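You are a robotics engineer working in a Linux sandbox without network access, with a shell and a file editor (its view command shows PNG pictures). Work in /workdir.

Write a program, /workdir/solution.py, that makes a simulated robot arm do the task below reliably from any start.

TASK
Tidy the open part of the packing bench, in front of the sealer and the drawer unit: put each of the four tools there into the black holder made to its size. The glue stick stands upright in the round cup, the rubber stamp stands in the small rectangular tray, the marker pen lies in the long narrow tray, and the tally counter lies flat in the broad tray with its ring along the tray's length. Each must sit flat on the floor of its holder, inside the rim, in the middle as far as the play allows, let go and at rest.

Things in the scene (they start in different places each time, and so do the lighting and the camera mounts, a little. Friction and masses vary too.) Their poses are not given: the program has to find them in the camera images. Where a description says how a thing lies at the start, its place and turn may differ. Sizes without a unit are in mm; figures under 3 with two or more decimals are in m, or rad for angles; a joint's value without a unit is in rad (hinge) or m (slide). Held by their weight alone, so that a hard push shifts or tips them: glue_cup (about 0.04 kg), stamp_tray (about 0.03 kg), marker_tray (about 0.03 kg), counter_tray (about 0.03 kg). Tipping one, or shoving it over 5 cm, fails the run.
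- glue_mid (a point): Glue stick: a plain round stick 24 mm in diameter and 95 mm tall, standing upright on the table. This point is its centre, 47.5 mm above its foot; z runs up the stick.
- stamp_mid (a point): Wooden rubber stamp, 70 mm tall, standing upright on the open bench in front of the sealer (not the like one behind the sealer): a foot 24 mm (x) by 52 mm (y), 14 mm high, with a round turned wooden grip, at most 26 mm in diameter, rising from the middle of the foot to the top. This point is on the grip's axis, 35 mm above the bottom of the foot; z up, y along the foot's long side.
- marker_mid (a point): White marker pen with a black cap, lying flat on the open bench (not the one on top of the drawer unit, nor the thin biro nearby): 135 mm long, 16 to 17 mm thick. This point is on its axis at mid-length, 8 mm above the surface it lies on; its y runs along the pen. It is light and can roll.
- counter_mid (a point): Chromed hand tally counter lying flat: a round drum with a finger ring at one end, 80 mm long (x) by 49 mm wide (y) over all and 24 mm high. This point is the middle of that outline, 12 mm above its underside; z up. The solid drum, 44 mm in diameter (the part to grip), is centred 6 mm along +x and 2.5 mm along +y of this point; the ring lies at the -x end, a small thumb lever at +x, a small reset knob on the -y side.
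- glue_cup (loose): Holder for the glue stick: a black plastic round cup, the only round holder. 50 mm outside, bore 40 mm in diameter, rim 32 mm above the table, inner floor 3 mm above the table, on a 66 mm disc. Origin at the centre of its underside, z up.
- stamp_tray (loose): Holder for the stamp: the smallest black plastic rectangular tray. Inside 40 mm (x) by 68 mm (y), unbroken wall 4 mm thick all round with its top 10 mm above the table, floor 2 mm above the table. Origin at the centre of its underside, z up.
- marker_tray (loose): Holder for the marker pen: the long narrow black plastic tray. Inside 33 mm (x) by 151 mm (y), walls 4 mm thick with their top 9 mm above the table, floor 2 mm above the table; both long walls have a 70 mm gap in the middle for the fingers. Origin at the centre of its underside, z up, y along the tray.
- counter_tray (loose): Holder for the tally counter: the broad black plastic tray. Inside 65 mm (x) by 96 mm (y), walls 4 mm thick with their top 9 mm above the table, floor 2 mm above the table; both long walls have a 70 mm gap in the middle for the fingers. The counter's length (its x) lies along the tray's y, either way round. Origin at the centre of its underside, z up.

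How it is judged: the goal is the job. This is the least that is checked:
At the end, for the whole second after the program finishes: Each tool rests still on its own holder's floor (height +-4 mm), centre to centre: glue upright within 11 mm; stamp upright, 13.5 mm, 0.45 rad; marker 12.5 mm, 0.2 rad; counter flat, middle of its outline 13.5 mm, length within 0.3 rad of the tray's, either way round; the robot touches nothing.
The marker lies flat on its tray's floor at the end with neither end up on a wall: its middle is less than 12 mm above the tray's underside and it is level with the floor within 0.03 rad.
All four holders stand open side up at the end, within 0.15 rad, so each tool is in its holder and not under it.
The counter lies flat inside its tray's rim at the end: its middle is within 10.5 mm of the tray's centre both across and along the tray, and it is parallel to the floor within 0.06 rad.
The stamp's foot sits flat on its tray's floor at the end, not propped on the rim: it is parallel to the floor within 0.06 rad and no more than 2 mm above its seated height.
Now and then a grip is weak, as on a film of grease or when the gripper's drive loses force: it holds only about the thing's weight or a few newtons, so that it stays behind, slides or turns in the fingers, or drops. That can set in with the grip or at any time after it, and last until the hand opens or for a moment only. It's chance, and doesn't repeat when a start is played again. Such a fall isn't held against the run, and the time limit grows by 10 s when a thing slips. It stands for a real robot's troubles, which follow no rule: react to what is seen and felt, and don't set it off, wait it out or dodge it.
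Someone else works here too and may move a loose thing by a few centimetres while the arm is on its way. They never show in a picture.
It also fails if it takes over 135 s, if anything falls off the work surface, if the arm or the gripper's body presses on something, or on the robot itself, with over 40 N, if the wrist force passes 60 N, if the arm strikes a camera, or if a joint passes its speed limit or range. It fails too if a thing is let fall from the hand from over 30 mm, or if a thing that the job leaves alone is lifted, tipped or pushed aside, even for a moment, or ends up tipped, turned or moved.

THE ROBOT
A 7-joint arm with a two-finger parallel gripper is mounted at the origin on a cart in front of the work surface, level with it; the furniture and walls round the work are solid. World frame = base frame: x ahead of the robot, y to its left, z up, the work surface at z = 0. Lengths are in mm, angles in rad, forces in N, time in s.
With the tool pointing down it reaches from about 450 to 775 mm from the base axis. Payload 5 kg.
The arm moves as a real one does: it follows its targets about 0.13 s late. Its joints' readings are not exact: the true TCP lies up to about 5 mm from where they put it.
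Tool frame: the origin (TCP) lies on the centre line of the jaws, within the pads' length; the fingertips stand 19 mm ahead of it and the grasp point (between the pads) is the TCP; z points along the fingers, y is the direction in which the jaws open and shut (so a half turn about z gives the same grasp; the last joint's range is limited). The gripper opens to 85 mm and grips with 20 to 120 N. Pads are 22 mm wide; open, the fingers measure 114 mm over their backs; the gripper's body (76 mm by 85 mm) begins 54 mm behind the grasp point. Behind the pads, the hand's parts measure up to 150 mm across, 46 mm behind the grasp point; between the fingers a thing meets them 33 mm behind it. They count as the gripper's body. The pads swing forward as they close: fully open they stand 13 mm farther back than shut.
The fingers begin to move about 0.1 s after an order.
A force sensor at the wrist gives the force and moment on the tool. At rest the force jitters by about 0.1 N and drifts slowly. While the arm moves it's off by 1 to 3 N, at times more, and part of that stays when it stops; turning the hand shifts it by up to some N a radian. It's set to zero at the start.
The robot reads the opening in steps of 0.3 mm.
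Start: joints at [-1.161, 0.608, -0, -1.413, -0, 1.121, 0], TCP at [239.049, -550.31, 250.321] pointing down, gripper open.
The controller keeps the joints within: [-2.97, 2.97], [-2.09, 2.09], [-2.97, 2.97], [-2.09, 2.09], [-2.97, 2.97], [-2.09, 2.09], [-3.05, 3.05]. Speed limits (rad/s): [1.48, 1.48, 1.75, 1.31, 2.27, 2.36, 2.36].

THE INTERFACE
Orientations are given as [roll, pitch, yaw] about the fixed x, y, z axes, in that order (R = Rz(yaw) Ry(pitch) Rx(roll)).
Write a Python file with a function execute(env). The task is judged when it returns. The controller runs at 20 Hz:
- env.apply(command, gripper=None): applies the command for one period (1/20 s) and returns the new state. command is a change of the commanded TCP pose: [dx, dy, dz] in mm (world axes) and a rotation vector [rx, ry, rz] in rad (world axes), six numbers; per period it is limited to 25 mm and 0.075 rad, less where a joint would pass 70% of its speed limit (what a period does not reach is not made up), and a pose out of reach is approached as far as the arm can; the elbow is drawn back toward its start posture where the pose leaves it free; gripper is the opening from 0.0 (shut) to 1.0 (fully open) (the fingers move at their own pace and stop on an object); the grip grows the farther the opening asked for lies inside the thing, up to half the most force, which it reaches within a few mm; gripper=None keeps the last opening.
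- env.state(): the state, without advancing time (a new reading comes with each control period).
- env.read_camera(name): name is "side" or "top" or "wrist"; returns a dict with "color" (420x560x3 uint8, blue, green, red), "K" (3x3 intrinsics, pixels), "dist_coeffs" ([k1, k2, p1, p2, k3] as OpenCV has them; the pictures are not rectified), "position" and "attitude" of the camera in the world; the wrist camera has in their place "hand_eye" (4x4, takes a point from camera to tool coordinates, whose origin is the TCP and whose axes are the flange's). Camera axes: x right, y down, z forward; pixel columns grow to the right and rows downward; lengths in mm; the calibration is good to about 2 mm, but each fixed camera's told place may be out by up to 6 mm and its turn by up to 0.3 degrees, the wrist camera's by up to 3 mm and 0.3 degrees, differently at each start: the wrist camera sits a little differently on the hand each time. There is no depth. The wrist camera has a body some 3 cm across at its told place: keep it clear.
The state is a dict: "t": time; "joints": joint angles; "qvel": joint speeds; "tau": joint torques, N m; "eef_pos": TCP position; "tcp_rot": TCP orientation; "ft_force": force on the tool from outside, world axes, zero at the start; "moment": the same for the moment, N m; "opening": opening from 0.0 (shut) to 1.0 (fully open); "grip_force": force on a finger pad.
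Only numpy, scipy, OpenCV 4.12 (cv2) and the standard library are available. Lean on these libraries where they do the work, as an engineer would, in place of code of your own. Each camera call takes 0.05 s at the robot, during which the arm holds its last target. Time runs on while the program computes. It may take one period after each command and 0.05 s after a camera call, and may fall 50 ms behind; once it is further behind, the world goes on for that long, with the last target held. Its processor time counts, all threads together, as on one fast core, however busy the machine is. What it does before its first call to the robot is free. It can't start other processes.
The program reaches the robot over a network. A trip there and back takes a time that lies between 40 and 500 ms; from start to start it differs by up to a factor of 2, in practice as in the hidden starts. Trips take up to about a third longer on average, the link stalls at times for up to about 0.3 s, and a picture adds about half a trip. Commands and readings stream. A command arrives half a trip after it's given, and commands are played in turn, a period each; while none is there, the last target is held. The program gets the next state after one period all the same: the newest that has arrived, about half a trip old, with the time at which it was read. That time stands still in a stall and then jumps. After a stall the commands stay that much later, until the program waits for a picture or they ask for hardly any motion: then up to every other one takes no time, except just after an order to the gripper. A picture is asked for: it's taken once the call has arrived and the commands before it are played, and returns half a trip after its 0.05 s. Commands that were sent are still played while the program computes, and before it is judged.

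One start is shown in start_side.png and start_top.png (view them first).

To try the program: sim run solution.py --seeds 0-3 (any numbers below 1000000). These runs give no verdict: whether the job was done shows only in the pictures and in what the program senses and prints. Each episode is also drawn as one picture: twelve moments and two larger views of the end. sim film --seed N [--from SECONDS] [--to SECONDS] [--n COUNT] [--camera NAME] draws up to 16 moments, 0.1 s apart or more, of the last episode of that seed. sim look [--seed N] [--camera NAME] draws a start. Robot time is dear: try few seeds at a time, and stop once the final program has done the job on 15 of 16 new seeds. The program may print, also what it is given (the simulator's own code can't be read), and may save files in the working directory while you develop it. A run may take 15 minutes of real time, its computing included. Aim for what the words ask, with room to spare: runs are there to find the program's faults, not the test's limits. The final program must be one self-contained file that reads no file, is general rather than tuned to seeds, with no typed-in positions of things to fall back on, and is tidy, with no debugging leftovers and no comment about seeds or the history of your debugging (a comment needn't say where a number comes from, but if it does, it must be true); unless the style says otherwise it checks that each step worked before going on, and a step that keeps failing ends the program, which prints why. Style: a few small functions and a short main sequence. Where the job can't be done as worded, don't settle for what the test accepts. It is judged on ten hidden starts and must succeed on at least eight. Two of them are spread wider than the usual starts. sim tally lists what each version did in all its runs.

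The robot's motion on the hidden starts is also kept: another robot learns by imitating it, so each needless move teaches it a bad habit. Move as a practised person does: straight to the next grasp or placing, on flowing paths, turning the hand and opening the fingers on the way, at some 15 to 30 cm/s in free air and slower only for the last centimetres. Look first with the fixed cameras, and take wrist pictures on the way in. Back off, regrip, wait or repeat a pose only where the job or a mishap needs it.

View /workdir/start_side.png

View /workdir/start_top.png

```bash
cd /workdir; ls -la; sim --help; nproc; python3 -c "import cv2,scipy,numpy,sys;print(cv2.__version__,scipy.__version__,numpy.__version__,sys.version)"
```

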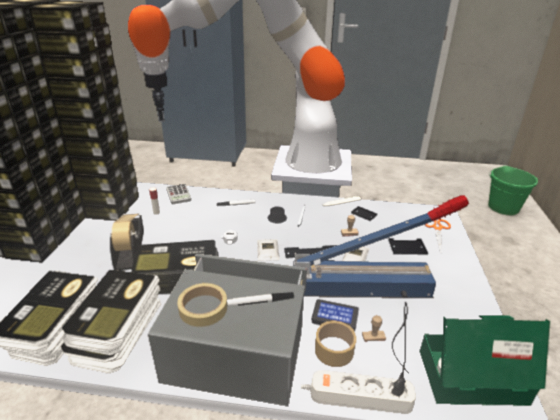

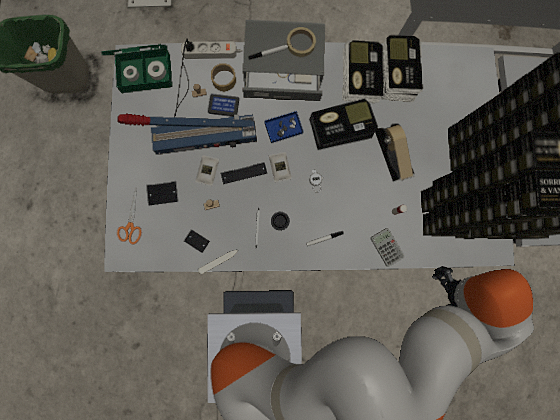

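```text
total 740
drwxr-xr-x  3 agent agent   4096 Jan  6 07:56 .
drwxr-xr-x 23 root  root    4096 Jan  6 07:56 ..
drwxr-xr-x  2 agent agent   4096 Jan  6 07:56 pics
-rw-r--r--  1 agent agent 343344 Jan  1  1970 start_side.png
-rw-r--r--  1 agent agent 399109 Jan  1  1970 start_top.png
usage: sim [-h] {run,look,film,tally} ...

positional arguments:
  {run,look,film,tally}

options:
  -h, --help            show this help message and exit
4
4.12.0 1.16.1 2.3.5 3.13.15 (main, Aug  5 2026, 12:25:43) [GCC 15.3.0]
```

```bash
cd /workdir; sim run --help; sim look --help; sim film --help; sim tally; ls pics; python3 -c "
import cv2
a=cv2.imread('start_top.png');cv2.imwrite('/tmp/a.png',cv2.resize(a[100:290,100:450],None,fx=4,fy=4,interpolation=cv2.INTER_CUBIC))
a=cv2.imread('start_side.png');cv2.imwrite('/tmp/b.png',cv2.resize(a[160:310,120:480],None,fx=4,fy=4,interpolation=cv2.INTER_CUBIC))"
```

View /tmp/a.png

View /tmp/b.png

```text
usage: sim run [-h] [--seeds SEEDS] [--film] program

positional arguments:
  program

options:
  -h, --help     show this help message and exit
  --seeds SEEDS
  --film
usage: sim look [-h] [--seed SEED] [--camera CAMERA]

options:
  -h, --help       show this help message and exit
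  --seed SEED
  --camera CAMERA
usage: sim film [-h] [--seed SEED] [--from START] [--to STOP] [--n N]
                [--camera CAMERA]

options:
  -h, --help       show this help message and exit
  --seed SEED
  --from START
  --to STOP
  --n N
  --camera CAMERA
no runs yet
```

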